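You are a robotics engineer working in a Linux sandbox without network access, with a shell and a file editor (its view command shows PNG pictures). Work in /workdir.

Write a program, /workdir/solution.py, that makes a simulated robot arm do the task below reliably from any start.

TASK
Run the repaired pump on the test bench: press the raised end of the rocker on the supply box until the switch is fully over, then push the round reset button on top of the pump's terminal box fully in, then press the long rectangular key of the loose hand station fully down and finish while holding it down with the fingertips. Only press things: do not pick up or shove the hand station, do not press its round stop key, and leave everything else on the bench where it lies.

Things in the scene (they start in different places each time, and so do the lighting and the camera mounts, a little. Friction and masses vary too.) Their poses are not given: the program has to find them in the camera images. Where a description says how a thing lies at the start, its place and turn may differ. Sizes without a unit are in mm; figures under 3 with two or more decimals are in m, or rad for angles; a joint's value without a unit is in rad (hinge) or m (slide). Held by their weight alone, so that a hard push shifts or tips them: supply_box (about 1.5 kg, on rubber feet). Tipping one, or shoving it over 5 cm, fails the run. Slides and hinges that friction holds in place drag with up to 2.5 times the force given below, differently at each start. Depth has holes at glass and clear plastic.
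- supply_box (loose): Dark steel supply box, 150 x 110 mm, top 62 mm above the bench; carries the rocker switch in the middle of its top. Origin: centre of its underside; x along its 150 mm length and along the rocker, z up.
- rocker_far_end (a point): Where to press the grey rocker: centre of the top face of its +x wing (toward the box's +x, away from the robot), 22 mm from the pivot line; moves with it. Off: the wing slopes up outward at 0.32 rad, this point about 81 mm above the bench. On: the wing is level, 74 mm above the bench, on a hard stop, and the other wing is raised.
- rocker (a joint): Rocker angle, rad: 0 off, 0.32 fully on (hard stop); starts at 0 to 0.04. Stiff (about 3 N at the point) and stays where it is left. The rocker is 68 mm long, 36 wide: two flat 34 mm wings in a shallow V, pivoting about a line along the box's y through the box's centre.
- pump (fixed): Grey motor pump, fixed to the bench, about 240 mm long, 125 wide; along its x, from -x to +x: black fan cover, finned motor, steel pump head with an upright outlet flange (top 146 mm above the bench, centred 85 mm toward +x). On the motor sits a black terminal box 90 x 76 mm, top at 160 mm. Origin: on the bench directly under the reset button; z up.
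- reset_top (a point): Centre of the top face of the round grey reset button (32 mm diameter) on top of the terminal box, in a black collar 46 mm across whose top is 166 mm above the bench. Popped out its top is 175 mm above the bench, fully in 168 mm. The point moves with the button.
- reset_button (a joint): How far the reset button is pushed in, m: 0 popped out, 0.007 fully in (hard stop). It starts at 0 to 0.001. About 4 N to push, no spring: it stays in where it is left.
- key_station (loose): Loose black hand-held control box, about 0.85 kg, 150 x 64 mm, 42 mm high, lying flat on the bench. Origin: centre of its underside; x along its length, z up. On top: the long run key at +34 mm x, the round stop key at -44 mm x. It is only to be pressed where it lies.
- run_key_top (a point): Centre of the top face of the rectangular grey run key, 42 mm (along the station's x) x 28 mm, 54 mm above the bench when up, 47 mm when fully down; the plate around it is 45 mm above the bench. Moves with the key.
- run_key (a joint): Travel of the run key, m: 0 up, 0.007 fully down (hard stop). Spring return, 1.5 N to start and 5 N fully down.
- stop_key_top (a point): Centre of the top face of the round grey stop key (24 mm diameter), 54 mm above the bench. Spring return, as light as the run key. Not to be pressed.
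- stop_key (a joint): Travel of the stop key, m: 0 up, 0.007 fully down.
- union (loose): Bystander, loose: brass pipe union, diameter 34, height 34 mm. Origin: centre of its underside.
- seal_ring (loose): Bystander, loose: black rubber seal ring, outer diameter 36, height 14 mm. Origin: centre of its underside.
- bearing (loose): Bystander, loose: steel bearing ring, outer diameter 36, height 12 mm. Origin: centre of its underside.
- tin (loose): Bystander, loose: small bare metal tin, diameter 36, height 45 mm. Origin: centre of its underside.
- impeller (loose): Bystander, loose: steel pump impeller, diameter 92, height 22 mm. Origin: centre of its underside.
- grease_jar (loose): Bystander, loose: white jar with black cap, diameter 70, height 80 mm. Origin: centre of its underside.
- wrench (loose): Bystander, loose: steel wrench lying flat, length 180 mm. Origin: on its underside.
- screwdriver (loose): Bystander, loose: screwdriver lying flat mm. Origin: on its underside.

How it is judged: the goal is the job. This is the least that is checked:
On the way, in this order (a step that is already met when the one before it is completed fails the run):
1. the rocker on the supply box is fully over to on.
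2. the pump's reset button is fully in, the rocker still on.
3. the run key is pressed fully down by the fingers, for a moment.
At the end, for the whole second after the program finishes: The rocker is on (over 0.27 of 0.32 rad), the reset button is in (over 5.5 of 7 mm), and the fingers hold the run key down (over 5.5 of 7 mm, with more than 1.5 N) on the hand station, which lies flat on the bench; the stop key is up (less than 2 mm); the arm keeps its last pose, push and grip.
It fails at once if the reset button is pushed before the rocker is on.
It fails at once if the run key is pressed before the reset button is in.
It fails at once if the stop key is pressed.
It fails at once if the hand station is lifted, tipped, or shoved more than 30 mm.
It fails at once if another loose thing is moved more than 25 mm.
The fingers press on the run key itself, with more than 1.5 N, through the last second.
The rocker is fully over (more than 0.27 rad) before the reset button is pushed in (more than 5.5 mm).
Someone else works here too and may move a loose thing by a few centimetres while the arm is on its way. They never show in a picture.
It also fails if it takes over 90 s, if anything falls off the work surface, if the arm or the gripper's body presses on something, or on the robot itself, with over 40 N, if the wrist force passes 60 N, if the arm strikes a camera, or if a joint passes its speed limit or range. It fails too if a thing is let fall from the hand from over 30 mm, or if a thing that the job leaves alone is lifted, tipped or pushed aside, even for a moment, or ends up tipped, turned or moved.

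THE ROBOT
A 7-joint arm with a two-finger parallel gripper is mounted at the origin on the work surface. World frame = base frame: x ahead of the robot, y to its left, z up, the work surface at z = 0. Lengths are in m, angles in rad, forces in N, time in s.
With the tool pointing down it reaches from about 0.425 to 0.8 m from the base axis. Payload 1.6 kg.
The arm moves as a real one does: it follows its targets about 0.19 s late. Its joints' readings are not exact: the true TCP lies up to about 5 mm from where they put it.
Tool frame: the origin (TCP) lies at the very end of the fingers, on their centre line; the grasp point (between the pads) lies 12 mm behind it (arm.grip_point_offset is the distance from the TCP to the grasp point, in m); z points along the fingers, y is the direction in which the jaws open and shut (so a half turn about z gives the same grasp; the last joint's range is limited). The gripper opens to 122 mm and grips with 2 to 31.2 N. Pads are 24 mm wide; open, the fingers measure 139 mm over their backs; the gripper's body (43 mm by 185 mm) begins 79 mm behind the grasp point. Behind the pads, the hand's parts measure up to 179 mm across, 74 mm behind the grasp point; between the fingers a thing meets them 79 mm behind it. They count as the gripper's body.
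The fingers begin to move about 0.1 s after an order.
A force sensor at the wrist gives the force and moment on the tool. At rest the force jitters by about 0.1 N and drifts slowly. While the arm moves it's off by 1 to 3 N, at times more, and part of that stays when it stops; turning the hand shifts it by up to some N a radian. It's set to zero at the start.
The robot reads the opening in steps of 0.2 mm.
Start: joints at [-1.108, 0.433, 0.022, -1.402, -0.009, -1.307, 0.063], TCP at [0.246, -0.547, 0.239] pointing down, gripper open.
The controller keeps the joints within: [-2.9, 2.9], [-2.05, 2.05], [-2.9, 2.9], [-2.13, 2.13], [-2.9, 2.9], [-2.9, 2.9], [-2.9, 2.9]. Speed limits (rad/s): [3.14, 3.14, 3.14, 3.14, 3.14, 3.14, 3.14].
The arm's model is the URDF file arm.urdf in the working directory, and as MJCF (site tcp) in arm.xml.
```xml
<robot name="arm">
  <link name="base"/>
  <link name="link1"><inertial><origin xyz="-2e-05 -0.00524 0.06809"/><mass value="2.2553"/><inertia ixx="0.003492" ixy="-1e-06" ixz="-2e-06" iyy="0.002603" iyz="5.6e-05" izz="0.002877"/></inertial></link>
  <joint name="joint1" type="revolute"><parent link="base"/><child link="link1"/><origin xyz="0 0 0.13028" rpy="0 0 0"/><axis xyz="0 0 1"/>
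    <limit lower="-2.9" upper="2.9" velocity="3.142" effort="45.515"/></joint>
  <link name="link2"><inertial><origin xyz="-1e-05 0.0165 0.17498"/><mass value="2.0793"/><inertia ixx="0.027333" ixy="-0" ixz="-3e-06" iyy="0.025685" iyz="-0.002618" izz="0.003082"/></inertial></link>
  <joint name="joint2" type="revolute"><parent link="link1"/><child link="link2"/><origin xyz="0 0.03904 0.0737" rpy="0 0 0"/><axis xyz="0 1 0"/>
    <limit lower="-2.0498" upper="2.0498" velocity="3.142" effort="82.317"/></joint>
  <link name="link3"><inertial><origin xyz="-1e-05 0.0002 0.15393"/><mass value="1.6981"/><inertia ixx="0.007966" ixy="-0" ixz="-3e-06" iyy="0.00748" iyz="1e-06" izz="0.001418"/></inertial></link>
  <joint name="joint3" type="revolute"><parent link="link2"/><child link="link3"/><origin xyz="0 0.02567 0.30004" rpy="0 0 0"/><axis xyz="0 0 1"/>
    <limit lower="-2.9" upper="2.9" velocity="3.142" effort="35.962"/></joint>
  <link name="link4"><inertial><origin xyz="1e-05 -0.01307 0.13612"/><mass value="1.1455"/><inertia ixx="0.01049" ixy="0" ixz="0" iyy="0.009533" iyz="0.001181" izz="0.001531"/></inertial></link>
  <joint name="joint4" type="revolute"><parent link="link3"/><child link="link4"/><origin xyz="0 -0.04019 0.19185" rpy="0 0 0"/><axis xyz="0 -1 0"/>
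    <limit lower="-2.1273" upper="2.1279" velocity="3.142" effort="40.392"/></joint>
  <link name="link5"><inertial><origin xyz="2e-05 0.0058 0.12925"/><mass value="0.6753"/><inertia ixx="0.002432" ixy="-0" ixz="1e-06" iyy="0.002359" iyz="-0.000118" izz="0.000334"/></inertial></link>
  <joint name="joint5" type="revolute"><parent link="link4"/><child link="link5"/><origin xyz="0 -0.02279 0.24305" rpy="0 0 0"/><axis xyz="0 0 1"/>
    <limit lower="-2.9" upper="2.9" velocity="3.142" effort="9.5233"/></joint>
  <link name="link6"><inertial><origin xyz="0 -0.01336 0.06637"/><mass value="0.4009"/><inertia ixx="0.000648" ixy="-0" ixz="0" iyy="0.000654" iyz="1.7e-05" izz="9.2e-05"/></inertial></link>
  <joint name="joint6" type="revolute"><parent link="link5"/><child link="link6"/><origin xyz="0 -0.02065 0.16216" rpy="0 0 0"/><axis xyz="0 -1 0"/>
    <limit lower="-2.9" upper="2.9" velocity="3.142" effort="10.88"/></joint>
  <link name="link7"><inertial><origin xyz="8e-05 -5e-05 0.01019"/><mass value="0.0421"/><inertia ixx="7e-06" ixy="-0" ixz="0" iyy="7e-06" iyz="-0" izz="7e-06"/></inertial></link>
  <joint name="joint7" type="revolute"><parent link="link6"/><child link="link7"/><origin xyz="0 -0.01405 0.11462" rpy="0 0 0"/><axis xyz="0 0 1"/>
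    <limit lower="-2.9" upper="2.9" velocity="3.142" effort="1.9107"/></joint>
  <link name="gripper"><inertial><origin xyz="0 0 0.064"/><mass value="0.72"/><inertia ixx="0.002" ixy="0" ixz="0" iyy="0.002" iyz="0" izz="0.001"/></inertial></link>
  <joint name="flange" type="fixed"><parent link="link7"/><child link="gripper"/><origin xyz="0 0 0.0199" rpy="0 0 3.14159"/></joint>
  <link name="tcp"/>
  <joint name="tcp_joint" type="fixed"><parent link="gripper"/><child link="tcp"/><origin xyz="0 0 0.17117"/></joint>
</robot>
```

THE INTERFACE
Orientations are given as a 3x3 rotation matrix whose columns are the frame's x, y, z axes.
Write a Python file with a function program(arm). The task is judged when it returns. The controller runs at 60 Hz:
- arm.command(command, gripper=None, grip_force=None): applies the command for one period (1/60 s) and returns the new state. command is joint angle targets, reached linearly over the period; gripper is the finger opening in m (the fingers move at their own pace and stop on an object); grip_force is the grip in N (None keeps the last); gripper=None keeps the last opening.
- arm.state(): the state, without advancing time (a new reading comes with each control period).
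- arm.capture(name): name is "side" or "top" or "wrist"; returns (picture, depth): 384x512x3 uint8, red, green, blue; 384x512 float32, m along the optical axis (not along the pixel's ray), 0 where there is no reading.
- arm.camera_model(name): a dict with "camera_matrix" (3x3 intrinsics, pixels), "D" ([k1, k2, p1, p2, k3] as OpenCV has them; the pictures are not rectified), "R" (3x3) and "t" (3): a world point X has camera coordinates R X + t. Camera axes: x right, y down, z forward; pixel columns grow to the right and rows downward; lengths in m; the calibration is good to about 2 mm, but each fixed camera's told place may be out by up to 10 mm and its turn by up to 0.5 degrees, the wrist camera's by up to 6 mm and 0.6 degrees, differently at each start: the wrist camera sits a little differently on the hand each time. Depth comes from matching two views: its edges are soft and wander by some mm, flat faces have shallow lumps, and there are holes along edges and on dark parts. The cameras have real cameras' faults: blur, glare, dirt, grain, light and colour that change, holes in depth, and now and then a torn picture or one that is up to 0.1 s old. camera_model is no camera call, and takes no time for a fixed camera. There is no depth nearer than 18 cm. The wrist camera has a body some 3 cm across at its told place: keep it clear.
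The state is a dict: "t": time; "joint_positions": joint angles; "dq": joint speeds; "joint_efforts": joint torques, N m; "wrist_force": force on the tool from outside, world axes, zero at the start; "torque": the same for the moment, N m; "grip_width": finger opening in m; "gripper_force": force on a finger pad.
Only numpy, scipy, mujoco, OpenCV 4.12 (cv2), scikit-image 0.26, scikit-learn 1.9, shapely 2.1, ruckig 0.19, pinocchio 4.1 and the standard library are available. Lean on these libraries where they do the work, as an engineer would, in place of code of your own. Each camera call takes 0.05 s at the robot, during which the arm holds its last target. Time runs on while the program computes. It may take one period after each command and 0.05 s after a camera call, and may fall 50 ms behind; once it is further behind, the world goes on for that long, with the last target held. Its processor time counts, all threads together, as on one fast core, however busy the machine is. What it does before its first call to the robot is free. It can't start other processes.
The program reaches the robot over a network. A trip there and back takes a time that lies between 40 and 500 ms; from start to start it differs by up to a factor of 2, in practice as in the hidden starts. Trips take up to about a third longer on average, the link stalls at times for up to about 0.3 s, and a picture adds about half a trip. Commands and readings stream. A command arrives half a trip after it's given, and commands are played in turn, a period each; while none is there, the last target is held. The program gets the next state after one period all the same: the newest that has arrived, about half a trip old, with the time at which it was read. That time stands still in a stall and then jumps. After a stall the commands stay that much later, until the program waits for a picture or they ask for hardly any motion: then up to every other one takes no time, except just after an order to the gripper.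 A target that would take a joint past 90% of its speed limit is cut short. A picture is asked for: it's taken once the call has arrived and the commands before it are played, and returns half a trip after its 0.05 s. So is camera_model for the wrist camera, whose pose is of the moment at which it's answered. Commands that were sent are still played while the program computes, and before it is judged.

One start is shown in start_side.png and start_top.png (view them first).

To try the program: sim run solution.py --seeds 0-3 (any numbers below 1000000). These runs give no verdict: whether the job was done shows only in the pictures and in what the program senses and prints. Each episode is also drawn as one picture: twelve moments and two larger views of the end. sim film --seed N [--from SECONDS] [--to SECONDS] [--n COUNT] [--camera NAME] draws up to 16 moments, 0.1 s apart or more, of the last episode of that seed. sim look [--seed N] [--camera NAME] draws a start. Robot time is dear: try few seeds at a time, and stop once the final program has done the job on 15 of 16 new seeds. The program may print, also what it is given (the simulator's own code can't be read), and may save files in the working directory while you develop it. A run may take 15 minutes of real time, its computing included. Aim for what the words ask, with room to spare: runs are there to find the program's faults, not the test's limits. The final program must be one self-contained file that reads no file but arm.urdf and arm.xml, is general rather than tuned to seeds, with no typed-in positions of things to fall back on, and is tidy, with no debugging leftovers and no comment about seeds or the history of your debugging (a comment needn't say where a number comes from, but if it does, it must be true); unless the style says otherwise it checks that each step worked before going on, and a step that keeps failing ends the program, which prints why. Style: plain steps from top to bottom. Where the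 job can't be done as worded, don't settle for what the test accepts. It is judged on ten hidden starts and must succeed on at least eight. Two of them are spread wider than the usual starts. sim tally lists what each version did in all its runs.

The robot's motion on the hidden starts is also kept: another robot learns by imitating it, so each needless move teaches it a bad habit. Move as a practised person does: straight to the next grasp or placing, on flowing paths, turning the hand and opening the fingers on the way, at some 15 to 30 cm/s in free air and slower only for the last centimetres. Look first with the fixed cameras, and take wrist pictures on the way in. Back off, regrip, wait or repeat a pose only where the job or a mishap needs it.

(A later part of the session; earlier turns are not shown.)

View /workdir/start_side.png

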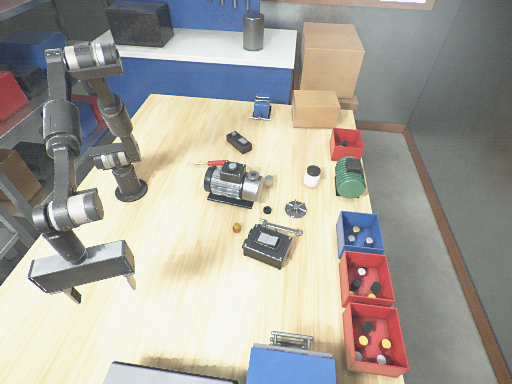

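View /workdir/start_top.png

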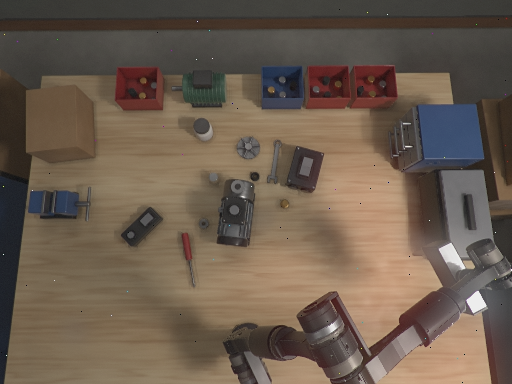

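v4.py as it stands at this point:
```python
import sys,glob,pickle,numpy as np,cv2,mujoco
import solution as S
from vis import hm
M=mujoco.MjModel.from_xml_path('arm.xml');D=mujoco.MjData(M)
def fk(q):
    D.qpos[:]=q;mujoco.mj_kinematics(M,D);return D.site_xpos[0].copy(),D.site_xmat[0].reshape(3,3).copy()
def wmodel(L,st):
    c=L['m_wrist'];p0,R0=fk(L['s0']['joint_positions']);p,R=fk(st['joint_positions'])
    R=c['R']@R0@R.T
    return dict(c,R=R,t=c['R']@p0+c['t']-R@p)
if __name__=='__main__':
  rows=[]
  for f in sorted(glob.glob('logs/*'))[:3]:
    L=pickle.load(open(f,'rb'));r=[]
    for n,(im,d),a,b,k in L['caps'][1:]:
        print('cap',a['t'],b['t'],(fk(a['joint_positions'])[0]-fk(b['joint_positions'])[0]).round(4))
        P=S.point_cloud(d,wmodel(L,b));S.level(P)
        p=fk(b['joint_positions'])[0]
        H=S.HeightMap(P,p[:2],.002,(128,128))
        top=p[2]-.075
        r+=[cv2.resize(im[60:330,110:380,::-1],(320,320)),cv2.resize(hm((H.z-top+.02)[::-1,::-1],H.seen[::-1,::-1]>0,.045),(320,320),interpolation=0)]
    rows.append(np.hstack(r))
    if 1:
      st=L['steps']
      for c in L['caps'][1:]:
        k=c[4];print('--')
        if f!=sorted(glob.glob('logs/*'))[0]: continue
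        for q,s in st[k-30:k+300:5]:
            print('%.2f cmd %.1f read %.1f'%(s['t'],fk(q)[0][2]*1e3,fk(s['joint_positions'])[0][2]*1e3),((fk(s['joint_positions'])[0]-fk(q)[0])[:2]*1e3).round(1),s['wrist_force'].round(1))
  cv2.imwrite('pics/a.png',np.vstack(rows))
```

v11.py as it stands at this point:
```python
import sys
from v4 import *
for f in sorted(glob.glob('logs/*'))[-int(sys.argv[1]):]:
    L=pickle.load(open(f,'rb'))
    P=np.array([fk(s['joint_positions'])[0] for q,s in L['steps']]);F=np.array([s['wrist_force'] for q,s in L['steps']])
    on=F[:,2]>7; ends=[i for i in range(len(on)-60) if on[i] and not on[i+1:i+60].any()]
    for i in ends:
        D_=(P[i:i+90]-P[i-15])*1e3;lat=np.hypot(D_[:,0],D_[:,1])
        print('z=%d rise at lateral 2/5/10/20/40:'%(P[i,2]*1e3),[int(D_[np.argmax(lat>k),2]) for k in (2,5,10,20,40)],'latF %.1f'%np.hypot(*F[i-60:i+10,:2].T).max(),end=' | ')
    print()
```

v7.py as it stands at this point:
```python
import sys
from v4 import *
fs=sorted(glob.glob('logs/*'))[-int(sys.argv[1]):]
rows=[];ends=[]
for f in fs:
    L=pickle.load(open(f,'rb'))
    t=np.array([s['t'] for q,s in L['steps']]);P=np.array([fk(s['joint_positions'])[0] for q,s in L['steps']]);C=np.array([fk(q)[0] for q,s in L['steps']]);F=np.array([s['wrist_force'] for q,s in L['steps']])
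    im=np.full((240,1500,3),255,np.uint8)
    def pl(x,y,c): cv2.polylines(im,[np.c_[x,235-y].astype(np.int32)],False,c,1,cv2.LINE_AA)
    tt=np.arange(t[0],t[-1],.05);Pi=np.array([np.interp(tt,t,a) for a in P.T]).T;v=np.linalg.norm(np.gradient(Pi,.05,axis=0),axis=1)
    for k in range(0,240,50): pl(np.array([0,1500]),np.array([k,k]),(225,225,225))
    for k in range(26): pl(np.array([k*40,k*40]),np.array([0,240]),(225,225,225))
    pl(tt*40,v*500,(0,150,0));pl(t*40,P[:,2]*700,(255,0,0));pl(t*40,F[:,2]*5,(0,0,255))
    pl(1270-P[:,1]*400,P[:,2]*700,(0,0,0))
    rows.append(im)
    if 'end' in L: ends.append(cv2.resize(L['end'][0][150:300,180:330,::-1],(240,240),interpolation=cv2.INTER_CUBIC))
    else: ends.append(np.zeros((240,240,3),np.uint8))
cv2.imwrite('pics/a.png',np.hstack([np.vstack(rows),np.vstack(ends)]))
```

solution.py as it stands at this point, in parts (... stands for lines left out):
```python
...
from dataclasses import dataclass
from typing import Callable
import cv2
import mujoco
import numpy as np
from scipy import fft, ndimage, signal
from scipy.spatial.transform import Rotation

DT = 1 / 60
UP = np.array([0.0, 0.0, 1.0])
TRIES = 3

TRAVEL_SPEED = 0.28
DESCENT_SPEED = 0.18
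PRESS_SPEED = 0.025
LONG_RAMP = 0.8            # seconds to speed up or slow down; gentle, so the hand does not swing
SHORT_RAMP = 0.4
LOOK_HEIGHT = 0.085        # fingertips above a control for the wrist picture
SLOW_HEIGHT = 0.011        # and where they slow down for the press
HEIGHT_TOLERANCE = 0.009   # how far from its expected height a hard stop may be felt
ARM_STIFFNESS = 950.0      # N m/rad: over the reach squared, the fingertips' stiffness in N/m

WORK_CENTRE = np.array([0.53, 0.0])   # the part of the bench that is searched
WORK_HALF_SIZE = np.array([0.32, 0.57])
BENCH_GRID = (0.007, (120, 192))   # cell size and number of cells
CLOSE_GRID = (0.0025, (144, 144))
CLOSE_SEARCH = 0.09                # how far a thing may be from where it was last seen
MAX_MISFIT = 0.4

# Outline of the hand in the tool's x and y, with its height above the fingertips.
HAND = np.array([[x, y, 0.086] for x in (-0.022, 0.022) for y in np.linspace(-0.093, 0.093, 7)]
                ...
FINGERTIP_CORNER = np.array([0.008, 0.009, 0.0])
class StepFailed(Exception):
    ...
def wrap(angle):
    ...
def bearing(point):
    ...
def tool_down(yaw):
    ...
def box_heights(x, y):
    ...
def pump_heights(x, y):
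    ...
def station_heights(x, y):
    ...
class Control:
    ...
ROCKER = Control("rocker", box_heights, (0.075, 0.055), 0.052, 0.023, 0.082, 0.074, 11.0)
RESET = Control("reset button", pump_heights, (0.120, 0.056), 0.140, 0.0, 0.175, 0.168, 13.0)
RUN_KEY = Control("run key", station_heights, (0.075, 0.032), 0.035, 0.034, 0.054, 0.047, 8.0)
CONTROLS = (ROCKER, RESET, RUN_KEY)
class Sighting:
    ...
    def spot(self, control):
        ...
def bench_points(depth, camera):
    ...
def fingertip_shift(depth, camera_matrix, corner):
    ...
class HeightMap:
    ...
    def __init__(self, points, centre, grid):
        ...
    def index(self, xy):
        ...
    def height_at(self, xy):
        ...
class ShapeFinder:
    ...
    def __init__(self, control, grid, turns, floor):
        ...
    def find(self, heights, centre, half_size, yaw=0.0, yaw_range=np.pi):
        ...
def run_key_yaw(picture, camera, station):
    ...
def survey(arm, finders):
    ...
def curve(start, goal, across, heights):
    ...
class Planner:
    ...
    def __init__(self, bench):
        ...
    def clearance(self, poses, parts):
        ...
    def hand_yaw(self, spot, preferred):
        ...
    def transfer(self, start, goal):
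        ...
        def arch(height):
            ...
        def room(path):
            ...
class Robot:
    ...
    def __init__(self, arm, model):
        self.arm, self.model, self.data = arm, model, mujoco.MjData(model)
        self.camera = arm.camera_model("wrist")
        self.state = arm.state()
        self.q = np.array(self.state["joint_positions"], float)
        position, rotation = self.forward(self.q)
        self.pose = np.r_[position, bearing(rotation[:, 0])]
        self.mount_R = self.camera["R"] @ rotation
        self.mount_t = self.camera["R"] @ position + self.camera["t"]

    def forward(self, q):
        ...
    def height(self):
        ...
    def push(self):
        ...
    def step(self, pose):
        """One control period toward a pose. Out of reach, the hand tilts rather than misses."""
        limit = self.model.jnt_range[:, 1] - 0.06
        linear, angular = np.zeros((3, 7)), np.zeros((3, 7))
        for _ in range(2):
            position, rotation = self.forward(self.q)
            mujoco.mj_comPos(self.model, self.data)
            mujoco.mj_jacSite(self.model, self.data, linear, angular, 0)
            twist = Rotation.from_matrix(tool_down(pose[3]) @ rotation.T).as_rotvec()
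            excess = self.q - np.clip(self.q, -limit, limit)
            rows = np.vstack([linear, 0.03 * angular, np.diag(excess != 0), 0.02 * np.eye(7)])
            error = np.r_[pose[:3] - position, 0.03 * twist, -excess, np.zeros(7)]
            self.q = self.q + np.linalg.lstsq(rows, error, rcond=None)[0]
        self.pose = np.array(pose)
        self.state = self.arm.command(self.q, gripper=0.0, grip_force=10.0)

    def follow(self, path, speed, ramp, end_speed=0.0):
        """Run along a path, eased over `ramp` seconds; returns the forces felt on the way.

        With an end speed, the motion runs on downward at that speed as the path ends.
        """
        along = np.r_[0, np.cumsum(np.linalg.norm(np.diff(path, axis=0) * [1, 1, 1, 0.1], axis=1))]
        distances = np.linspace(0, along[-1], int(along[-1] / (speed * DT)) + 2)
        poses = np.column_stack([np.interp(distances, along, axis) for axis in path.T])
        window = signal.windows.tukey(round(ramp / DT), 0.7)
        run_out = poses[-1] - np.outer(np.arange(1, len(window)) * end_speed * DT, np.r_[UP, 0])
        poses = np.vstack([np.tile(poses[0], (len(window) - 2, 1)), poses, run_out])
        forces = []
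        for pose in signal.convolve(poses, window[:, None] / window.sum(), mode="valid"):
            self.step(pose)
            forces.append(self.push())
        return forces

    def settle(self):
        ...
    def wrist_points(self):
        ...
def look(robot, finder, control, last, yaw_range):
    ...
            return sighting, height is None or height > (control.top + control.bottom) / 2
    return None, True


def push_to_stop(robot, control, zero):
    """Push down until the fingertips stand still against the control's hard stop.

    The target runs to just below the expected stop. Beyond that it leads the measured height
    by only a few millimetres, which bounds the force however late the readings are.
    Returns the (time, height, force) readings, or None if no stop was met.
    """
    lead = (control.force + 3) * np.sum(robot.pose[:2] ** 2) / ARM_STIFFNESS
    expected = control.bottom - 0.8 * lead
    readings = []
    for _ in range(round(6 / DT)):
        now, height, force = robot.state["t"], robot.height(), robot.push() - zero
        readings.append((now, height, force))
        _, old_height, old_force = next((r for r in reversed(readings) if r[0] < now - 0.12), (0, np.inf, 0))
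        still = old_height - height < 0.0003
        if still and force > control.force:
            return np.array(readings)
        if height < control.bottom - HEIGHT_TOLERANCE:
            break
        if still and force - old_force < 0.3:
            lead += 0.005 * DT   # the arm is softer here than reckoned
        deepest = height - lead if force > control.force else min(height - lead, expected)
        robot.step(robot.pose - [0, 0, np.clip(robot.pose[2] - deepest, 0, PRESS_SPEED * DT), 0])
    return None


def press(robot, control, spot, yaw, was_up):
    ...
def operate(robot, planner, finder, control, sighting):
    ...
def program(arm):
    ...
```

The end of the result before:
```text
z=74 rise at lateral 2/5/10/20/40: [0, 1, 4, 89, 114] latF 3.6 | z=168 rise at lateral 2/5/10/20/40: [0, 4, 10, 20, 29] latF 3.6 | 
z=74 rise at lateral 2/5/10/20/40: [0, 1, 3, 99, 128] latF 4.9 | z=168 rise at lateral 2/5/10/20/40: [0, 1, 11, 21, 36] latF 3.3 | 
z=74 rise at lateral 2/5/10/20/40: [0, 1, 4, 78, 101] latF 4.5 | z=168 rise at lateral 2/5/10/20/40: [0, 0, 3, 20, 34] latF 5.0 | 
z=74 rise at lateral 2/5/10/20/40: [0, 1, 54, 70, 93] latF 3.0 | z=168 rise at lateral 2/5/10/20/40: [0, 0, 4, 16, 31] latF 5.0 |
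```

```bash
cd /workdir; cat > v12.py <<'E'
import sys
from v4 import *
np.set_printoptions(suppress=True,linewidth=150)
from scipy import signal,optimize
for f in sorted(glob.glob('logs/*'))[-8:]:
    L=pickle.load(open(f,'rb'))
    U=np.array([q for q,s in L['steps']]);Q=np.array([s['joint_positions'] for q,s in L['steps']]);t=np.array([s['t'] for q,s in L['steps']])
    ks=[c[4] for c in L['caps'] if c[0]=='wrist']+[len(U)]
    for a,b in zip(ks[:-1],ks[1:]):
        if b-a<250: continue
        tt=t[a:b];n=np.arange(b-a)/60
        if np.diff(tt).max()>.06: continue
        out=[];o2=[]
        for j in (0,1,2,3,4,5,6):
            u=U[a:b,j];y=Q[a:b,j]
            r=optimize.least_squares(lambda p:np.interp(tt-tt[0]-p[0],n,u)-y,[.4],loss='soft_l1',f_scale=.002)
            out.append(r.x[0]);o2.append(np.ptp(u))
        print((np.array(out)-out[0]).round(3),round(out[0],3),np.round(o2,2))
L=pickle.load(open(sorted(glob.glob('logs/*'))[-2],'rb'))
U=np.array([q for q,s in L['steps']]);Q=np.array([s['joint_positions'] for q,s in L['steps']]);F=np.array([s['wrist_force'] for q,s in L['steps']])
on=F[:,2]>7; i=[i for i in range(len(on)-60) if on[i] and not on[i+1:i+60].any()][0]
for k in range(i-42,i+24,3): print(((U[k]-U[i-45])*1e3).round(),((Q[k]-Q[i-45])*1e3).round(),((fk(Q[k])[0]-fk(Q[i-45])[0])*1e3).round(),F[k].round())
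E
python v12.py
```

```text
[ 0.     0.027  0.025  0.009 -0.001  0.003  0.058] 0.408 [0.23 0.41 0.15 0.27 0.1  0.34 0.02]
[ 0.     0.091  0.014  0.012  0.008 -0.009  0.001] 0.507 [0.63 0.11 0.25 0.18 0.17 0.22 0.14]
[ 0.    -0.004  0.012 -0.005 -0.015 -0.018 -0.017] 0.536 [0.24 0.27 0.06 0.77 0.08 0.62 0.09]
[0.    0.084 0.007 0.023 0.015 0.01  0.011] 0.547 [0.63 0.11 0.25 0.18 0.17 0.22 0.13]
[0.    0.021 0.006 0.014 0.032 0.005 0.02 ] 0.486 [0.46 0.23 0.27 0.52 0.05 0.37 0.09]
[-0. -2.  1.  1.  1. -2. -1.] [0. 0. 0. 0. 0. 0. 0.] [0. 0. 0.] [-3. -2. 15.]
[-1. -5.  2.  3.  3. -7. -2.] [0. 0. 0. 0. 0. 0. 0.] [0. 0. 0.] [-3. -2. 15.]
[ -3.  -9.   3.   6.   5. -13.  -4.] [0. 0. 0. 0. 0. 0. 0.] [0. 0. 0.] [-3. -2. 15.]
[ -5. -15.   5.  10.   9. -22.  -6.] [0. 0. 0. 0. 0. 0. 0.] [0. 0. 0.] [-3. -2. 15.]
[ -7. -22.   8.  16.  14. -34. -10.] [ 0. -0. -0. -0. -0.  1. -0.] [ 0.  0. -0.] [-3. -3. 16.]
[-11. -31.  11.  22.  19. -48. -14.] [ 0. -0. -0. -0. -0.  1. -0.] [ 0.  0. -0.] [-3. -3. 16.]
[-16. -41.  13.  31.  26. -64. -19.] [ 0. -0. -0. -0. -0.  1. -0.] [ 0.  0. -0.] [-3. -3. 16.]
[-22. -52.  16.  40.  34. -83. -24.] [ 0. -0. -0. -0. -1.  1. -0.] [ 0.  0. -0.] [-3. -3. 16.]
[ -30.  -63.   18.   51.   42. -103.  -30.] [ 0. -0. -0. -0. -1.  1. -0.] [ 0.  0. -0.] [-3. -3. 16.]
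[ -38.  -75.   20.   63.   50. -124.  -36.] [ 0. -0. -0. -0. -1.  1. -0.] [ 0.  0. -0.] [-3. -3. 16.]
[ -48.  -87.   22.   75.   59. -146.  -43.] [ 0. -0. -0. -0. -1.  1. -0.] [ 0.  0. -0.] [-3. -3. 16.]
[ -59.  -98.   22.   87.   67. -167.  -49.] [ 0. -0. -0. -0. -1.  1. -0.] [ 0.  0. -0.] [-3. -3. 16.]
[ -70. -109.   21.   99.   76. -187.  -55.] [ 0. -0. -0. -0. -1.  0. -0.] [ 0. -0. -0.] [-2. -3. 16.]
[ -83. -119.   19.  111.   84. -206.  -61.] [ 0.  0. -0.  0. -0. -1.  3.] [-0. -0.  0.] [ 0. -2. 13.]
[ -97. -128.   17.  121.   91. -223.  -67.] [ 0. -0. -1.  1.  1. -1.  2.] [-0. -0.  0.] [ 1. -1.  9.]
[-111. -137.   13.  131.   99. -239.  -73.] [-1. -1. -0.  1. 10. -6. -1.] [-2. -0.  0.] [2. 0. 2.]
[-126. -145.    9.  140.  106. -253.  -78.] [ -3.  -3.   2.   1.  24. -22.  -5.] [-8. -1.  2.] [ 0.  0. -0.]
[-141. -152.    4.  148.  112. -266.  -83.] [ -3.  -6.   2.   3.  25. -34.  -7.] [-10.  -2.   4.] [ 0. -2. -0.]
[-157. -159.   -1.  155.  119. -277.  -88.] [ -5. -20.   8.  15.  32. -51. -14.] [-8. -1. 17.] [-1. -2.  1.]
[-173. -165.   -7.  162.  125. -288.  -92.] [ -8. -32.  11.  26.  39. -61. -19.] [-5.  1. 28.] [-1. -2.  1.]
[-189. -172.  -13.  168.  131. -297.  -97.] [-13. -44.  16.  37.  48. -81. -25.] [-5. -0. 39.] [-3. -1.  2.]
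[-205. -177.  -20.  173.  137. -306. -101.] [-18. -52.  17.  43.  52. -94. -29.] [-4. -3. 46.] [-2. -1.  2.]
```

```bash
cd /workdir; python - <<'E'
s=open('solution.py').read()
def rep(a,b):
    global s
    assert s.count(a)==1,a
    s=s.replace(a,b)
rep("0.02 * np.eye(7)])","np.diag(JOINT_DAMPING)])")
rep("\nWORK_CENTRE =","JOINT_DAMPING = [0.02, 0.02, 0.5, 0.02, 0.02, 0.02, 0.02]   # the spare third joint keeps still\n\nWORK_CENTRE =")
rep('''        With an end speed, the motion runs on downward at that speed as the path ends.
''','''        Fingertips that are pressing leave slowly, or the arm would spring and drag them.
        With an end speed, the motion runs on downward at that speed as the path ends.
''')
rep('''        distances = np.linspace(0, along[-1], int(along[-1] / (speed * DT)) + 2)
''','''        release = RELEASE_HEIGHT if self.pressing else 0.0
        distances = np.r_[np.arange(0, release, RELEASE_SPEED * DT), np.arange(release, along[-1], speed * DT), along[-1]]
        self.pressing = False
''')
rep("        self.mount_R = self","        self.pressing = False\n        self.mount_R = self")
rep("PRESS_SPEED = 0.025\n","PRESS_SPEED = 0.025\nRELEASE_SPEED = 0.04\n")
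rep("HEIGHT_TOLERANCE = 0.009 ","RELEASE_HEIGHT = 0.014     # how much of the way up from a press is slow\nHEIGHT_TOLERANCE = 0.009 ")
rep("lead = (control.force + 3) * np.sum(robot.pose[:2] ** 2) / ARM_STIFFNESS\n    expected = control.bottom - 0.8 * lead\n","lead = (control.force + 2) * np.sum(robot.pose[:2] ** 2) / ARM_STIFFNESS\n    robot.pressing = True\n")
rep("deepest = height - lead if force > control.force else min(height - lead, expected)","deepest = (height if force > control.force else min(height, control.bottom)) - lead")
rep('''    The target runs to just below the expected stop. Beyond that it leads the measured height
    by only a few millimetres, which bounds the force however late the readings are.
''','''    The target goes only a few millimetres below the expected stop, or below the measured
    height if that is lower, which bounds the force however late the readings are.
''')
open('solution.py','w').write(s)
E
(cat solution.py wrap.py; echo CHECK=0) > dev.py; sim run dev.py --seeds 18-21 | grep -v drawn; python v11.py 4; python v7.py 4
```

View /workdir/pics/a.png

```text
seed 18: ran (24.1 s, 0.23 s of it while the program computed)
  peaks (forces smoothed over 0.04 s; joint_speed as a share of its limit): {'wrist_N': 16.97, 'joint_speed': 0.18}
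  printed:
      look t=6.3 (488 378 -29 m0.23) (488 375 -29 m0.15) True shift [ 0. -3.] turn 0
      push 1.3s stop err 0.0 F 11.5 stroke F 3.6 zero 0.8
    rocker: pressed to its stop
      look t=13.1 (586 -273 9 m0.14) (583 -270 15 m0.11) True shift [-2.  3.] turn 0
      push 2.2s stop err 0.0 F 13.2 stroke F 5.5 zero 1.0
    reset button: pressed to its stop
      look t=19.5 (642 41 70 m0.22) (639 41 65 m0.22) True shift [-2.  0.] turn 0
      push 1.2s stop err -0.4 F 9.0 stroke F 3.7 zero 1.0
    run key: pressed to its stop
    done: holding the run key down
      final force [-2.9  0.1 12. ]
    /workdir/logs/1799216686_20269.pkl
seed 19: ran (24.29 s, 0.29 s of it while the program computed)
  peaks (forces smoothed over 0.04 s; joint_speed as a share of its limit): {'wrist_N': 17.48, 'joint_speed': 0.19}
  printed:
      look t=5.1 (537 126 -29 m0.20) (524 118 -29 m0.16) True shift [-12.  -7.] turn 0
      push 1.3s stop err 0.2 F 11.6 stroke F 3.9 zero 0.8
    rocker: pressed to its stop
      look t=11.3 (565 -385 -180 m0.16) (545 -392 4 m0.12) True shift [-20.  -7.] turn 0
      push 2.3s stop err -0.0 F 13.1 stroke F 9.4 zero 0.7
    reset button: pressed to its stop
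      look t=19.7 (404 364 -9 m0.20) (396 351 -4 m0.21) True shift [ -7. -12.] turn 0
      push 1.2s stop err -0.2 F 9.2 stroke F 3.2 zero 0.8
    run key: pressed to its stop
    done: holding the run key down
      final force [-2.5 -1.3 11.6]
    /workdir/logs/1799216686_20275.pkl
seed 20: ran (23.09 s, 0.13 s of it while the program computed)
  peaks (forces smoothed over 0.04 s; joint_speed as a share of its limit): {'wrist_N': 15.22, 'joint_speed': 0.19}
  printed:
      look t=5.7 (418 321 0 m0.26) (423 326 0 m0.14) True shift [5. 5.] turn 0
      push 1.2s stop err 0.2 F 11.4 stroke F 3.1 zero 0.9
    rocker: pressed to its stop
      look t=12.5 (586 -378 0 m0.14) (578 -368 0 m0.14) True shift [-7. 10.] turn 0
      push 1.9s stop err -0.1 F 13.0 stroke F 8.0 zero 0.6
    reset button: pressed to its stop
      look t=19.0 (481 69 119 m0.19) (478 84 119 m0.23) True shift [-3. 15.] turn 0
      push 1.1s stop err -0.1 F 10.5 stroke F 2.7 zero 0.8
    run key: pressed to its stop
    done: holding the run key down
      final force [-4.  -1.9 12.4]
    /workdir/logs/1799216685_20274.pkl
seed 21: ran (20.34 s, 0.34 s of it while the program computed)
  peaks (forces smoothed over 0.04 s; joint_speed as a share of its limit): {'wrist_N': 15.29, 'joint_speed': 0.16}
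  printed:
      look t=3.8 (551 -203 -49 m0.20) (541 -208 -55 m0.16) True shift [-10.  -5.] turn 0
      push 2.0s stop err 0.1 F 11.1 stroke F 4.5 zero 1.0
    rocker: pressed to its stop
      look t=10.6 (467 252 -19 m0.12) (449 244 -19 m0.13) True shift [-18.  -7.] turn 0
      push 1.3s stop err 0.5 F 13.1 stroke F 7.2 zero 0.9
    reset button: pressed to its stop
      look t=15.8 (649 41 80 m0.24) (631 34 85 m0.21) True shift [-17.  -7.] turn 0
      push 1.2s stop err -0.4 F 9.6 stroke F 3.1 zero 0.9
    run key: pressed to its stop
    done: holding the run key down
      final force [-4.1 -0.6 12.3]
    /workdir/logs/1799216681_20272.pkl
4 run
z=74 rise at lateral 2/5/10/20/40: [0, 0, 4, 67, 95] latF 4.2 | z=168 rise at lateral 2/5/10/20/40: [6, 12, 17, 29, 46] latF 5.3 | 
z=74 rise at lateral 2/5/10/20/40: [0, 0, 1, 71, 94] latF 6.0 | z=167 rise at lateral 2/5/10/20/40: [0, 0, 2, 19, 38] latF 3.6 | 
z=74 rise at lateral 2/5/10/20/40: [0, 0, 49, 66, 91] latF 3.9 | z=168 rise at lateral 2/5/10/20/40: [0, 1, 7, 19, 36] latF 3.8 | 
z=74 rise at lateral 2/5/10/20/40: [0, 0, 1, 79, 104] latF 5.0 | z=168 rise at lateral 2/5/10/20/40: [0, 2, 10, 24, 41] latF 5.6 |
```

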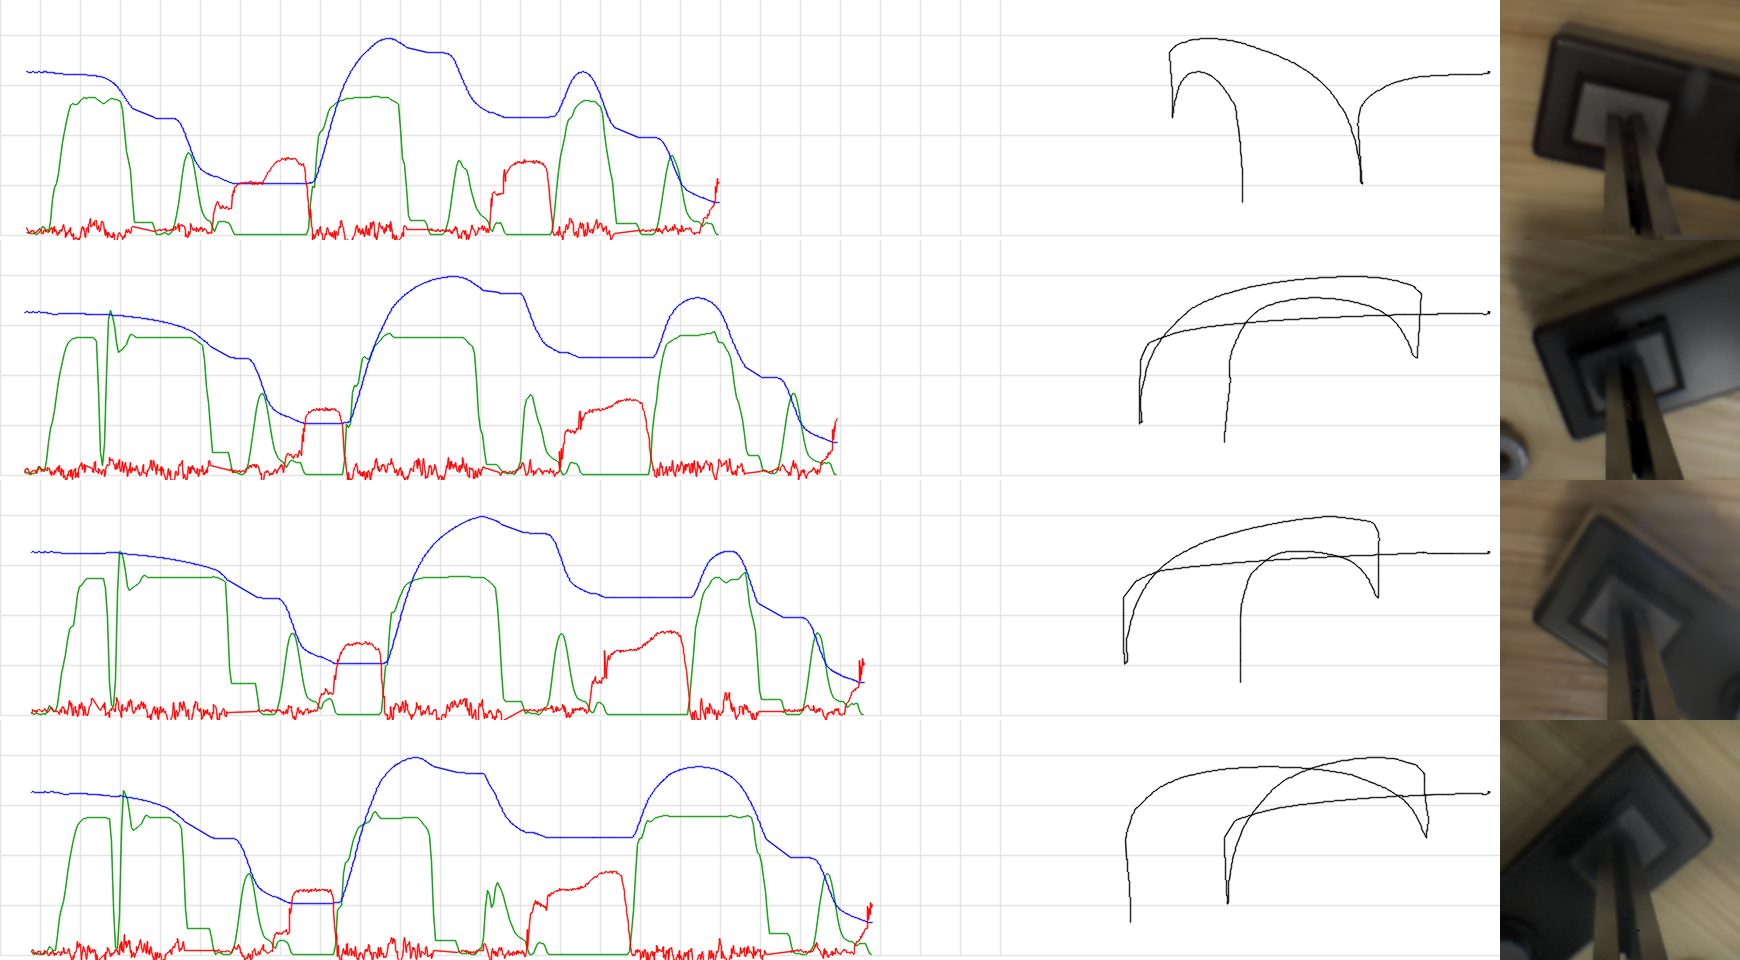

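```bash
cd /workdir; cat > v13.py <<'E'
import sys
from v4 import *
np.set_printoptions(suppress=True,linewidth=170)
L=pickle.load(open(sorted(glob.glob('logs/*'))[int(sys.argv[1])],'rb'))
U=np.array([q for q,s in L['steps']]);Q=np.array([s['joint_positions'] for q,s in L['steps']]);F=np.array([s['wrist_force'] for q,s in L['steps']]);E=np.array([s['joint_efforts'] for q,s in L['steps']])
on=F[:,2]>7; i=[i for i in range(len(on)-60) if on[i] and not on[i+1:i+60].any()][int(sys.argv[2])]
r=Q[i-25];p=fk(r)[0];print(p)
for k in range(i-int(sys.argv[3]),i+33,3): print(k-i,((U[k]-r)*1e3).round()[[1,3,4,5]],((Q[k]-r)*1e3).round()[[1,3,4,5]],((fk(U[k])[0]-p)*1e3).round(),((fk(Q[k])[0]-p)*1e3).round(1),F[k].round(),E[k].round(1)[[1,3,5]])
E
python v13.py -3 0 120; python v13.py -1 1 180
```

```text
[0.44908801 0.32722195 0.07418809]
-120 [-17.  11.   4. -34.] [ -60.   46.    7. -114.] [-3. -0. 13.] [-4.  -1.1 48. ] [-0. -4. -1.] [-11.7   5.    0.3]
-117 [-16.   9.   4. -32.] [-50.  38.   6. -97.] [-3. -0. 12.] [-3.7 -0.8 40.2] [-1. -0.  1.] [-12.1   5.    0.3]
-114 [-14.   8.   4. -29.] [-41.  31.   6. -80.] [-3. -0. 10.] [-3.6 -0.6 32.2] [-1. -0.  1.] [-12.5   5.    0.3]
-111 [-12.   7.   4. -26.] [-34.  25.   5. -68.] [-3. -0.  9.] [-3.5 -0.6 26.6] [-1. -0. -0.] [-12.6   5.    0.3]
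-108 [-11.   6.   4. -23.] [-30.  21.   5. -60.] [-3. -0.  8.] [-3.5 -0.5 23. ] [-1. -1.  0.] [-12.6   5.    0.3]
-105 [ -9.   5.   4. -21.] [-26.  18.   5. -52.] [-3. -0.  7.] [-3.3 -0.4 19.8] [-1. -1.  1.] [-12.4   4.9   0.3]
-102 [ -8.   4.   4. -18.] [-23.  16.   5. -46.] [-3. -0.  5.] [-3.2 -0.3 17.4] [-1. -2.  1.] [-12.2   4.8   0.3]
-99 [ -6.   2.   4. -15.] [-21.  14.   4. -42.] [-3. -0.  4.] [-3.1 -0.2 16.1] [-1. -2.  0.] [-12.1   4.7   0.3]
-96 [ -5.   1.   4. -12.] [-19.  12.   4. -38.] [-3. -0.  3.] [-3.  -0.1 14.1] [-1. -2.  1.] [-12.    4.7   0.3]
-93 [ -3.   0.   3. -10.] [-17.  10.   4. -33.] [-3. -0.  2.] [-3.  -0.  12.4] [-1. -2.  2.] [-12.    4.7   0.3]
-90 [-1. -1.  3. -7.] [-15.   9.   4. -31.] [-3. -0.  0.] [-3.  -0.  11.2] [-1. -1.  1.] [-12.    4.6   0.3]
-87 [ 0. -2.  3. -4.] [-14.   8.   4. -29.] [-3. -0. -1.] [-3.  -0.  10.4] [-1. -2.  2.] [-11.9   4.6   0.3]
-84 [ 2. -3.  3. -1.] [-13.   8.   3. -26.] [-3. -0. -2.] [-2.6 -0.   9.3] [-0. -2.  4.] [-10.3   3.7   0.3]
-81 [ 4. -4.  3.  1.] [-11.   7.   3. -22.] [-3. -0. -3.] [-2.1  0.   8.1] [ 0. -2.  4.] [-10.7   3.7   0.3]
-78 [ 5. -5.  3.  4.] [ -9.   5.   3. -17.] [-3. -0. -4.] [-1.6  0.   6.7] [-0. -1.  4.] [-10.6   3.7   0.3]
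-75 [ 5. -5.  3.  4.] [ -7.   4.   3. -13.] [-3. -0. -4.] [-1.1 -0.   5.3] [-1. -1.  4.] [-10.8   3.5   0.1]
-72 [ 5. -5.  3.  4.] [ -6.   3.   3. -10.] [-3. -0. -4.] [-0.9 -0.   4.2] [-0. -1.  4.] [-10.7   3.3   0. ]
-69 [ 5. -5.  3.  4.] [-4.  2.  3. -7.] [-3. -0. -4.] [-0.6 -0.   2.8] [ 1. -1.  4.] [-10.6   3.   -0.1]
-66 [ 5. -5.  3.  4.] [-3.  2.  3. -5.] [-3. -0. -4.] [-0.4 -0.   2. ] [ 1. -1.  5.] [-10.5   2.8  -0.2]
-63 [ 5. -5.  3.  4.] [-1.  1.  3. -2.] [-3. -0. -4.] [-0.2 -0.   0.8] [ 1. -0.  4.] [-10.5   2.5  -0.4]
-60 [ 5. -5.  3.  4.] [ 0.  1.  2. -1.] [-3. -0. -4.] [-0.  -0.   0.1] [ 1. -1.  7.] [-9.7  1.5 -0.1]
-57 [ 5. -5.  3.  4.] [-0.  0.  2. -1.] [-3. -0. -4.] [-0.  -0.   0.1] [ 0. -1.  9.] [-8.   1.6  0. ]
-54 [ 5. -5.  3.  4.] [ 0.  0.  1. -1.] [-3. -0. -4.] [-0. -0.  0.] [-0. -1. 12.] [-7.6  1.4  0.2]
-51 [ 5. -5.  3.  4.] [ 0.  0.  1. -0.] [-3. -0. -4.] [-0. -0.  0.] [-1. -1. 13.] [-7.2  1.3  0.3]
-48 [ 5. -5.  3.  4.] [ 0.  0.  0. -0.] [-3. -0. -4.] [-0. -0.  0.] [-1. -1. 13.] [-7.1  1.2  0.3]
-45 [ 5. -5.  3.  4.] [ 0.  0.  0. -0.] [-3. -0. -4.] [-0. -0.  0.] [-1. -1. 13.] [-7.   1.2  0.3]
-42 [ 4. -5.  3.  3.] [ 0.  0.  0. -0.] [-3. -0. -4.] [-0. -0. -0.] [-1. -1. 13.] [-7.1  1.2  0.3]
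-39 [ 4. -5.  3.  3.] [ 0.  0.  0. -0.] [-3. -0. -4.] [-0. -0.  0.] [-1. -1. 13.] [-7.   1.2  0.3]
-36 [ 3. -5.  3.  2.] [ 0.  0.  0. -0.] [-3. -0. -3.] [-0. -0. -0.] [-1. -1. 13.] [-7.   1.2  0.3]
-33 [ 2. -4.  3.  0.] [ 0.  0.  0. -0.] [-3. -0. -3.] [-0.  0. -0.] [-0. -1. 13.] [-7.   1.2  0.3]
-30 [ 1. -3.  3. -2.] [ 0. -0.  0. -0.] [-3. -0. -2.] [-0.  0. -0.] [-1. -1. 13.] [-7.1  1.2  0.3]
-27 [-0. -2.  3. -4.] [ 0. -0.  0. -0.] [-3. -0. -1.] [-0. -0. -0.] [-1. -1. 13.] [-7.3  1.2  0.3]
-24 [-2. -1.  3. -7.] [ 0. -0.  0. -0.] [-3. -0.  1.] [-0.  0. -0.] [-1. -1. 13.] [-7.4  1.2  0.2]
-21 [ -5.   1.   3. -12.] [-0.  0. -0. -0.] [-3. -0.  3.] [-0.  0.  0.] [-1. -1. 13.] [-7.8  1.3  0.1]
-18 [-10.   4.   4. -20.] [ 0.  0. -0. -0.] [-3. -0.  7.] [-0. -0. -0.] [-0. -1. 13.] [-8.3  1.4 -0. ]
-15 [-15.   9.   4. -30.] [ 0.  0. -0. -0.] [-2. -1. 11.] [-0.  0. -0.] [-1. -1. 13.] [-9.8  1.8 -0.3]
-12 [-23.  15.   4. -42.] [ 0.  0. -0. -0.] [-2. -1. 17.] [-0.  0. -0.] [-1. -2. 13.] [-10.7   2.1  -0.3]
-9 [-31.  22.   4. -58.] [ 0.  0. -0. -0.] [-1. -2. 24.] [-0. -0.  0.] [-1. -1. 13.] [-12.5   2.6  -0.4]
-6 [-40.  31.   5. -76.] [ 0.  0. -0. -1.] [ 1. -4. 32.] [-0. -0.  0.] [ 0. -0. 12.] [-15.2   3.3  -0.7]
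-3 [-49.  42.   5. -96.] [ 0.  0. -0. -1.] [ 3. -6. 41.] [-0. -0.  0.] [ 0. -0. 12.] [-15.7   3.4  -0.8]
0 [ -58.   55.    6. -118.] [ 0.  1. -1. -1.] [ 6. -8. 50.] [-0.1 -0.1  0. ] [ 1.  0. 10.] [-18.7   3.8  -1.2]
3 [ -68.   69.    6. -141.] [ 0.  1.  1. -8.] [  9. -12.  60.] [-1.7 -1.2  0.2] [3. 1. 3.] [-24.8   6.6  -1.7]
6 [ -77.   85.    6. -166.] [ -2.  -1.   4. -28.] [ 13. -16.  71.] [-7.3 -5.1  0.7] [-1. -3. -1.] [-27.1   9.5  -0.3]
9 [ -85.  102.    7. -191.] [ -5.  -1.   5. -39.] [ 18. -21.  82.] [-9.6 -7.   2.6] [-2. -1. -2.] [-28.5  11.8  -0.2]
12 [ -92.  120.    7. -216.] [-12.   6.   4. -49.] [ 24. -27.  92.] [-7.7 -6.2  8.6] [-2. -2. -1.] [-27.2   9.7  -0.3]
15 [ -97.  138.    7. -239.] [-23.  17.   4. -58.] [ 30. -34. 101.] [-3.9 -4.2 18. ] [-3. -1.  1.] [-25.7   9.3  -0.4]
18 [-101.  156.    8. -261.] [-32.  28.   4. -75.] [ 37. -41. 110.] [-2.  -3.8 26.8] [-1. -1.  2.] [-24.9   9.1  -0.4]
21 [-104.  174.    8. -282.] [-42.  38.   5. -94.] [ 44. -49. 118.] [-1.  -4.2 35.5] [-3. -0.  1.] [-24.9   9.6  -0.3]
24 [-105.  191.    8. -301.] [ -51.   50.    6. -115.] [ 51. -58. 125.] [ 1.2 -5.6 44.6] [-2. -0.  1.] [-25.1   9.7  -0.3]
27 [-105.  208.    8. -318.] [ -59.   62.    6. -133.] [ 59. -67. 132.] [ 4.5 -8.6 52.6] [-1. -0.  0.] [-24.8   9.7  -0.3]
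30 [-105.  225.    8. -334.] [ -66.   74.    6. -152.] [ 67. -77. 138.] [  8.3 -12.2  61. ] [-1. -0. -0.] [-24.3   9.8  -0.3]
[ 0.54530888 -0.39228616  0.16792285]
-180 [  1.   9.   2. -14.] [-14.  48.   3. -67.] [-0. -0.  3.] [-2.3 -3.6 27.7] [-0. -1.  0.] [-14.9   6.    0.3]
-177 [  2.   8.   2. -11.] [-12.  38.   2. -55.] [-0. -0.  2.] [-3.2 -4.  22.7] [-1. -1.  0.] [-15.4   6.2   0.3]
-174 [ 3.  6.  2. -8.] [-11.  34.   3. -50.] [-0. -0.  0.] [-2.7 -3.1 20.2] [-0.  0.  0.] [-15.4   6.1   0.3]
-171 [ 3.  4.  2. -6.] [ -9.  30.   2. -44.] [-0. -0. -1.] [-2.1 -2.4 17.8] [ 0. -0.  1.] [-15.3   5.9   0.3]
-168 [ 4.  2.  2. -3.] [ -8.  27.   2. -39.] [-0. -0. -2.] [-1.5 -1.7 15.8] [ 0. -1.  1.] [-15.2   5.9   0.3]
-165 [ 5.  1.  2. -1.] [ -8.  26.   2. -38.] [-0. -0. -3.] [-1.3 -1.5 15.1] [ 0. -1.  1.] [-15.2   5.9   0.3]
-162 [ 6. -1.  2.  2.] [ -7.  24.   3. -35.] [-0. -0. -5.] [-1.  -1.  13.9] [1. 0. 1.] [-15.2   5.9   0.3]
-159 [ 7. -3.  2.  5.] [ -5.  20.   3. -29.] [-0. -0. -6.] [-0.4 -0.3 10.5] [-1.  0.  0.] [-15.2   5.9   0.3]
-156 [ 8. -5.  2.  7.] [ -4.  18.   3. -26.] [-0. -0. -7.] [-0.2 -0.1  9.2] [0. 1. 0.] [-15.2   5.8   0.3]
-153 [ 7. -5.  2.  8.] [ -3.  16.   3. -24.] [-0. -0. -7.] [-0.1  0.1  8. ] [-0.  0. -0.] [-15.2   5.9   0.3]
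-150 [ 7. -5.  2.  8.] [ -2.  15.   3. -21.] [-0. -0. -7.] [-0.1  0.1  6.8] [1. 1. 0.] [-15.2   5.8   0.3]
-147 [ 7. -5.  2.  8.] [ -2.  14.   2. -20.] [-0. -0. -7.] [-0.1 -0.   6.5] [-0.  0.  6.] [-12.8   4.5   0.3]
-144 [ 7. -5.  2.  8.] [ -2.  13.   2. -19.] [-0. -0. -7.] [-0.1  0.   6.5] [-1.  1.  9.] [-11.2   3.9   0.8]
-141 [ 7. -5.  2.  8.] [ -3.  12.   1. -18.] [-0. -0. -7.] [-0.  -0.   6.4] [-2.  2. 10.] [-10.2   3.5   1.1]
-138 [ 7. -5.  2.  8.] [ -3.  12.   1. -18.] [-0. -0. -7.] [-0.   0.   6.4] [-2.  2. 10.] [-10.1   3.5   1.1]
-135 [ 7. -5.  2.  8.] [ -3.  11.   1. -16.] [-0. -0. -7.] [-0.   0.   5.8] [-3.  2. 10.] [-10.    3.5   1.2]
-132 [ 7. -5.  2.  8.] [ -2.   8.   1. -12.] [-0. -0. -7.] [-0.  -0.   4.3] [-2.  1. 10.] [-10.5   3.7   1.2]
-129 [ 7. -5.  2.  8.] [-1.  6.  1. -9.] [-0. -0. -7.] [-0.   0.   2.9] [-2.  2. 10.] [-10.5   3.6   1.2]
-126 [ 7. -5.  2.  8.] [ 0.  4.  1. -6.] [-0. -0. -7.] [-0.   0.   1.5] [-3.  1. 10.] [-10.5   3.7   1.1]
-123 [ 7. -5.  2.  8.] [ 1.  3.  1. -4.] [-0. -0. -7.] [-0.   0.   0.4] [-3.  1. 10.] [-10.7   3.7   1.1]
-120 [ 7. -5.  2.  8.] [ 1.  2.  1. -3.] [-0. -0. -7.] [-0.   0.   0.1] [-2.  2. 12.] [-9.7  3.5  1.3]
-117 [ 7. -5.  2.  8.] [ 1.  2.  1. -3.] [-0. -0. -7.] [-0.   0.   0.1] [-3.  2. 12.] [-9.7  3.1  1.4]
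-114 [ 7. -5.  2.  8.] [ 1.  2.  1. -2.] [-0. -0. -7.] [-0.  -0.   0.1] [-3.  2. 12.] [-9.6  3.2  1.4]
-111 [ 7. -5.  2.  8.] [ 1.  2.  1. -2.] [-0. -0. -7.] [-0.   0.   0.1] [-3.  2. 13.] [-9.6  3.1  1.5]
-108 [ 7. -5.  2.  8.] [ 1.  1.  1. -2.] [-0. -0. -7.] [-0.   0.   0.1] [-3.  2. 13.] [-9.6  3.1  1.5]
-105 [ 7. -5.  2.  8.] [ 1.  1.  1. -2.] [-0. -0. -7.] [-0.  -0.   0.1] [-3.  2. 13.] [-9.6  3.1  1.5]
-102 [ 7. -5.  2.  8.] [ 1.  1.  1. -2.] [-0. -0. -7.] [-0.   0.   0.1] [-3.  2. 13.] [-9.6  3.1  1.6]
-99 [ 8. -5.  2.  8.] [ 1.  1.  1. -2.] [-0. -0. -7.] [-0.  -0.   0.1] [-3.  2. 13.] [-9.6  3.1  1.6]
-96 [ 8. -5.  2.  8.] [ 1.  1.  1. -2.] [-0. -0. -7.] [-0.   0.   0.1] [-3.  2. 13.] [-9.6  3.1  1.5]
-93 [ 8. -5.  2.  8.] [ 1.  1.  1. -2.] [-0. -0. -7.] [-0.   0.   0.1] [-3.  2. 13.] [-9.6  3.1  1.6]
-90 [ 8. -6.  2.  9.] [ 1.  1.  1. -2.] [-0. -0. -8.] [-0.   0.   0.1] [-3.  2. 13.] [-9.6  3.   1.6]
-87 [ 8. -6.  2.  9.] [ 1.  1.  1. -2.] [-0. -0. -8.] [-0.   0.   0.1] [-3.  2. 13.] [-9.6  3.1  1.5]
-84 [ 8. -6.  2. 10.] [ 1.  1.  1. -2.] [-0. -0. -8.] [-0.  -0.   0.1] [-3.  2. 13.] [-9.6  3.   1.5]
-81 [ 8. -7.  2. 10.] [ 1.  1.  1. -2.] [-0. -0. -8.] [-0.   0.   0.1] [-3.  2. 13.] [-9.6  3.   1.6]
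-78 [ 9. -7.  2. 11.] [ 1.  1.  1. -2.] [-0. -0. -9.] [-0.   0.   0.1] [-3.  2. 13.] [-9.6  3.1  1.6]
-75 [ 9. -7.  2. 11.] [ 1.  1.  1. -2.] [-0. -0. -9.] [-0.   0.   0.1] [-3.  2. 13.] [-9.6  3.   1.6]
-72 [ 9. -7.  2. 11.] [ 1.  1.  1. -2.] [-0. -0. -9.] [-0.  -0.   0.1] [-3.  3. 13.] [-9.5  3.1  1.6]
-69 [ 9. -8.  2. 12.] [ 1.  1.  1. -2.] [-0. -0. -9.] [-0.  -0.   0.1] [-3.  2. 14.] [-9.4  3.   1.6]
-66 [ 9. -8.  2. 12.] [ 1.  1.  1. -2.] [-0. -0. -9.] [-0.  0.  0.] [-3.  2. 13.] [-9.2  3.   1.6]
-63 [ 9. -8.  2. 12.] [ 1.  1.  1. -2.] [-0. -0. -9.] [-0.  0.  0.] [-3.  3. 14.] [-8.9  2.9  1.7]
-60 [ 9. -8.  2. 12.] [ 0.  1.  1. -1.] [-0. -0. -9.] [-0.  0.  0.] [-4.  2. 14.] [-8.7  2.8  1.7]
-57 [ 9. -8.  2. 12.] [ 0.  1.  1. -1.] [-0. -0. -9.] [-0. -0.  0.] [-4.  3. 15.] [-8.5  2.8  1.7]
-54 [ 9. -8.  2. 12.] [ 0.  1.  1. -1.] [-0. -0. -9.] [-0.  0.  0.] [-4.  3. 15.] [-8.3  2.7  1.8]
-51 [ 9. -8.  2. 12.] [ 0.  1.  1. -1.] [-0. -0. -9.] [-0.  0.  0.] [-4.  3. 15.] [-8.3  2.7  1.8]
-48 [ 8. -7.  2. 11.] [ 0.  1.  1. -1.] [-0. -0. -9.] [-0.  0.  0.] [-4.  3. 15.] [-8.3  2.7  1.8]
-45 [ 8. -6.  2. 10.] [ 0.  0.  0. -0.] [-0. -0. -8.] [-0.  0.  0.] [-4.  3. 16.] [-7.9  2.5  1.9]
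-42 [ 7. -5.  2.  8.] [ 0.  0.  0. -0.] [-0. -0. -7.] [-0. -0.  0.] [-4.  3. 16.] [-7.8  2.5  2. ]
-39 [ 7. -4.  2.  6.] [ 0.  0.  0. -0.] [-0. -0. -6.] [-0. -0.  0.] [-4.  3. 16.] [-7.7  2.4  2. ]
-36 [ 6. -2.  2.  3.] [ 0.  0.  0. -0.] [-0. -0. -5.] [-0.  0. -0.] [-4.  3. 16.] [-7.7  2.4  2. ]
-33 [ 4.  0.  2. -1.] [ 0.  0.  0. -0.] [-0.  0. -3.] [-0.  0. -0.] [-4.  3. 17.] [-7.7  2.4  2. ]
-30 [ 2.  4.  2. -6.] [-0.  0.  0. -0.] [0. 1. 0.] [-0.  0. -0.] [-5.  3. 17.] [-7.8  2.4  2. ]
-27 [ -1.   8.   2. -14.] [ 0.  0. -0. -0.] [1. 2. 4.] [ 0.  0. -0.] [-4.  3. 17.] [-7.9  2.5  2. ]
-24 [ -5.  14.   3. -23.] [ 0.  0.  0. -0.] [2. 4. 9.] [ 0.  0. -0.] [-4.  3. 17.] [-8.1  2.6  1.9]
-21 [ -9.  20.   3. -33.] [ 0. -0. -0. -0.] [ 3.  7. 14.] [-0. -0. -0.] [-4.  3. 17.] [-8.5  2.8  1.7]
-18 [-14.  26.   3. -44.] [ 0.  0.  0. -0.] [ 6. 11. 20.] [ 0.  0. -0.] [-4.  3. 17.] [-9.3  3.4  1.3]
-15 [-20.  33.   3. -56.] [ 0.  0. -0. -0.] [ 8. 16. 26.] [-0.  0. -0.] [-4.  3. 16.] [-10.1   3.9   1. ]
-12 [-26.  39.   3. -68.] [ 0.  0. -0. -0.] [11. 23. 32.] [-0.  0. -0.] [-4.  3. 16.] [-10.7   4.4   0.9]
-9 [-32.  45.   4. -81.] [ 0.  0. -0. -0.] [15. 31. 39.] [-0.  0.  0.] [-3.  2. 16.] [-11.8   5.1   0.7]
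-6 [-38.  51.   4. -93.] [ 1.  1. -0. -2.] [19. 39. 45.] [-0.  0.  0.] [-2.  1. 14.] [-14.9   5.8   0.3]
-3 [ -44.   57.    4. -105.] [ 1.  2. -0. -3.] [23. 49. 51.] [-0.   0.   0.1] [-1.  0. 11.] [-17.9   6.6  -0.1]
0 [ -50.   62.    4. -115.] [ 2.  4. -0. -5.] [28. 60. 57.] [-0.   0.   0.1] [-0. -0.  7.] [-21.7   7.5  -0.3]
3 [ -56.   65.    4. -125.] [ 2.  5.  1. -7.] [32. 72. 62.] [-0.   0.   0.2] [-0. -0.  4.] [-26.4   9.1  -0.3]
6 [ -61.   67.    5. -132.] [  3.   7.   1. -12.] [37. 84. 66.] [-0.7  0.4  0.3] [ 2. -2.  1.] [-31.5   9.8  -0.7]
9 [ -66.   68.    5. -139.] [  3.   9.   0. -26.] [42. 96. 70.] [-3.6  2.4  1.3] [-1. -1. -0.] [-34.5  12.1  -0.3]
12 [ -71.   69.    5. -144.] [ -0.  14.   1. -42.] [ 46. 109.  73.] [-3.6  6.8  5.7] [-2.  0.  0.] [-33.8  11.8  -0.1]
15 [ -75.   68.    5. -148.] [ -6.  22.   2. -51.] [ 50. 122.  76.] [ 1.5 12.3 12.7] [-1. -1.  1.] [-32.   10.6  -0.3]
18 [ -80.   67.    5. -152.] [-14.  30.   3. -56.] [ 54. 135.  79.] [ 7.9 18.1 20.7] [ 0. -2.  1.] [-30.6  10.7  -0.4]
21 [ -84.   66.    5. -155.] [-23.  39.   3. -71.] [ 58. 148.  81.] [12.6 26.4 30.3] [ 1.  2. -0.] [-29.8  10.7  -0.3]
24 [ -89.   64.    5. -157.] [-29.  45.   3. -82.] [ 61. 161.  83.] [15.5 33.2 36.8] [ 0.  2. -0.] [-29.7  10.5  -0.3]
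27 [ -93.   61.    5. -159.] [-37.  51.   3. -94.] [ 64. 174.  85.] [20.1 42.5 44.1] [-0. -0.  1.] [-29.5  10.5  -0.3]
30 [ -97.   59.    6. -161.] [ -46.   57.    4. -107.] [ 67. 188.  87.] [26.8 56.8 52.6] [-1.  0.  0.] [-28.9  10.4  -0.3]
```

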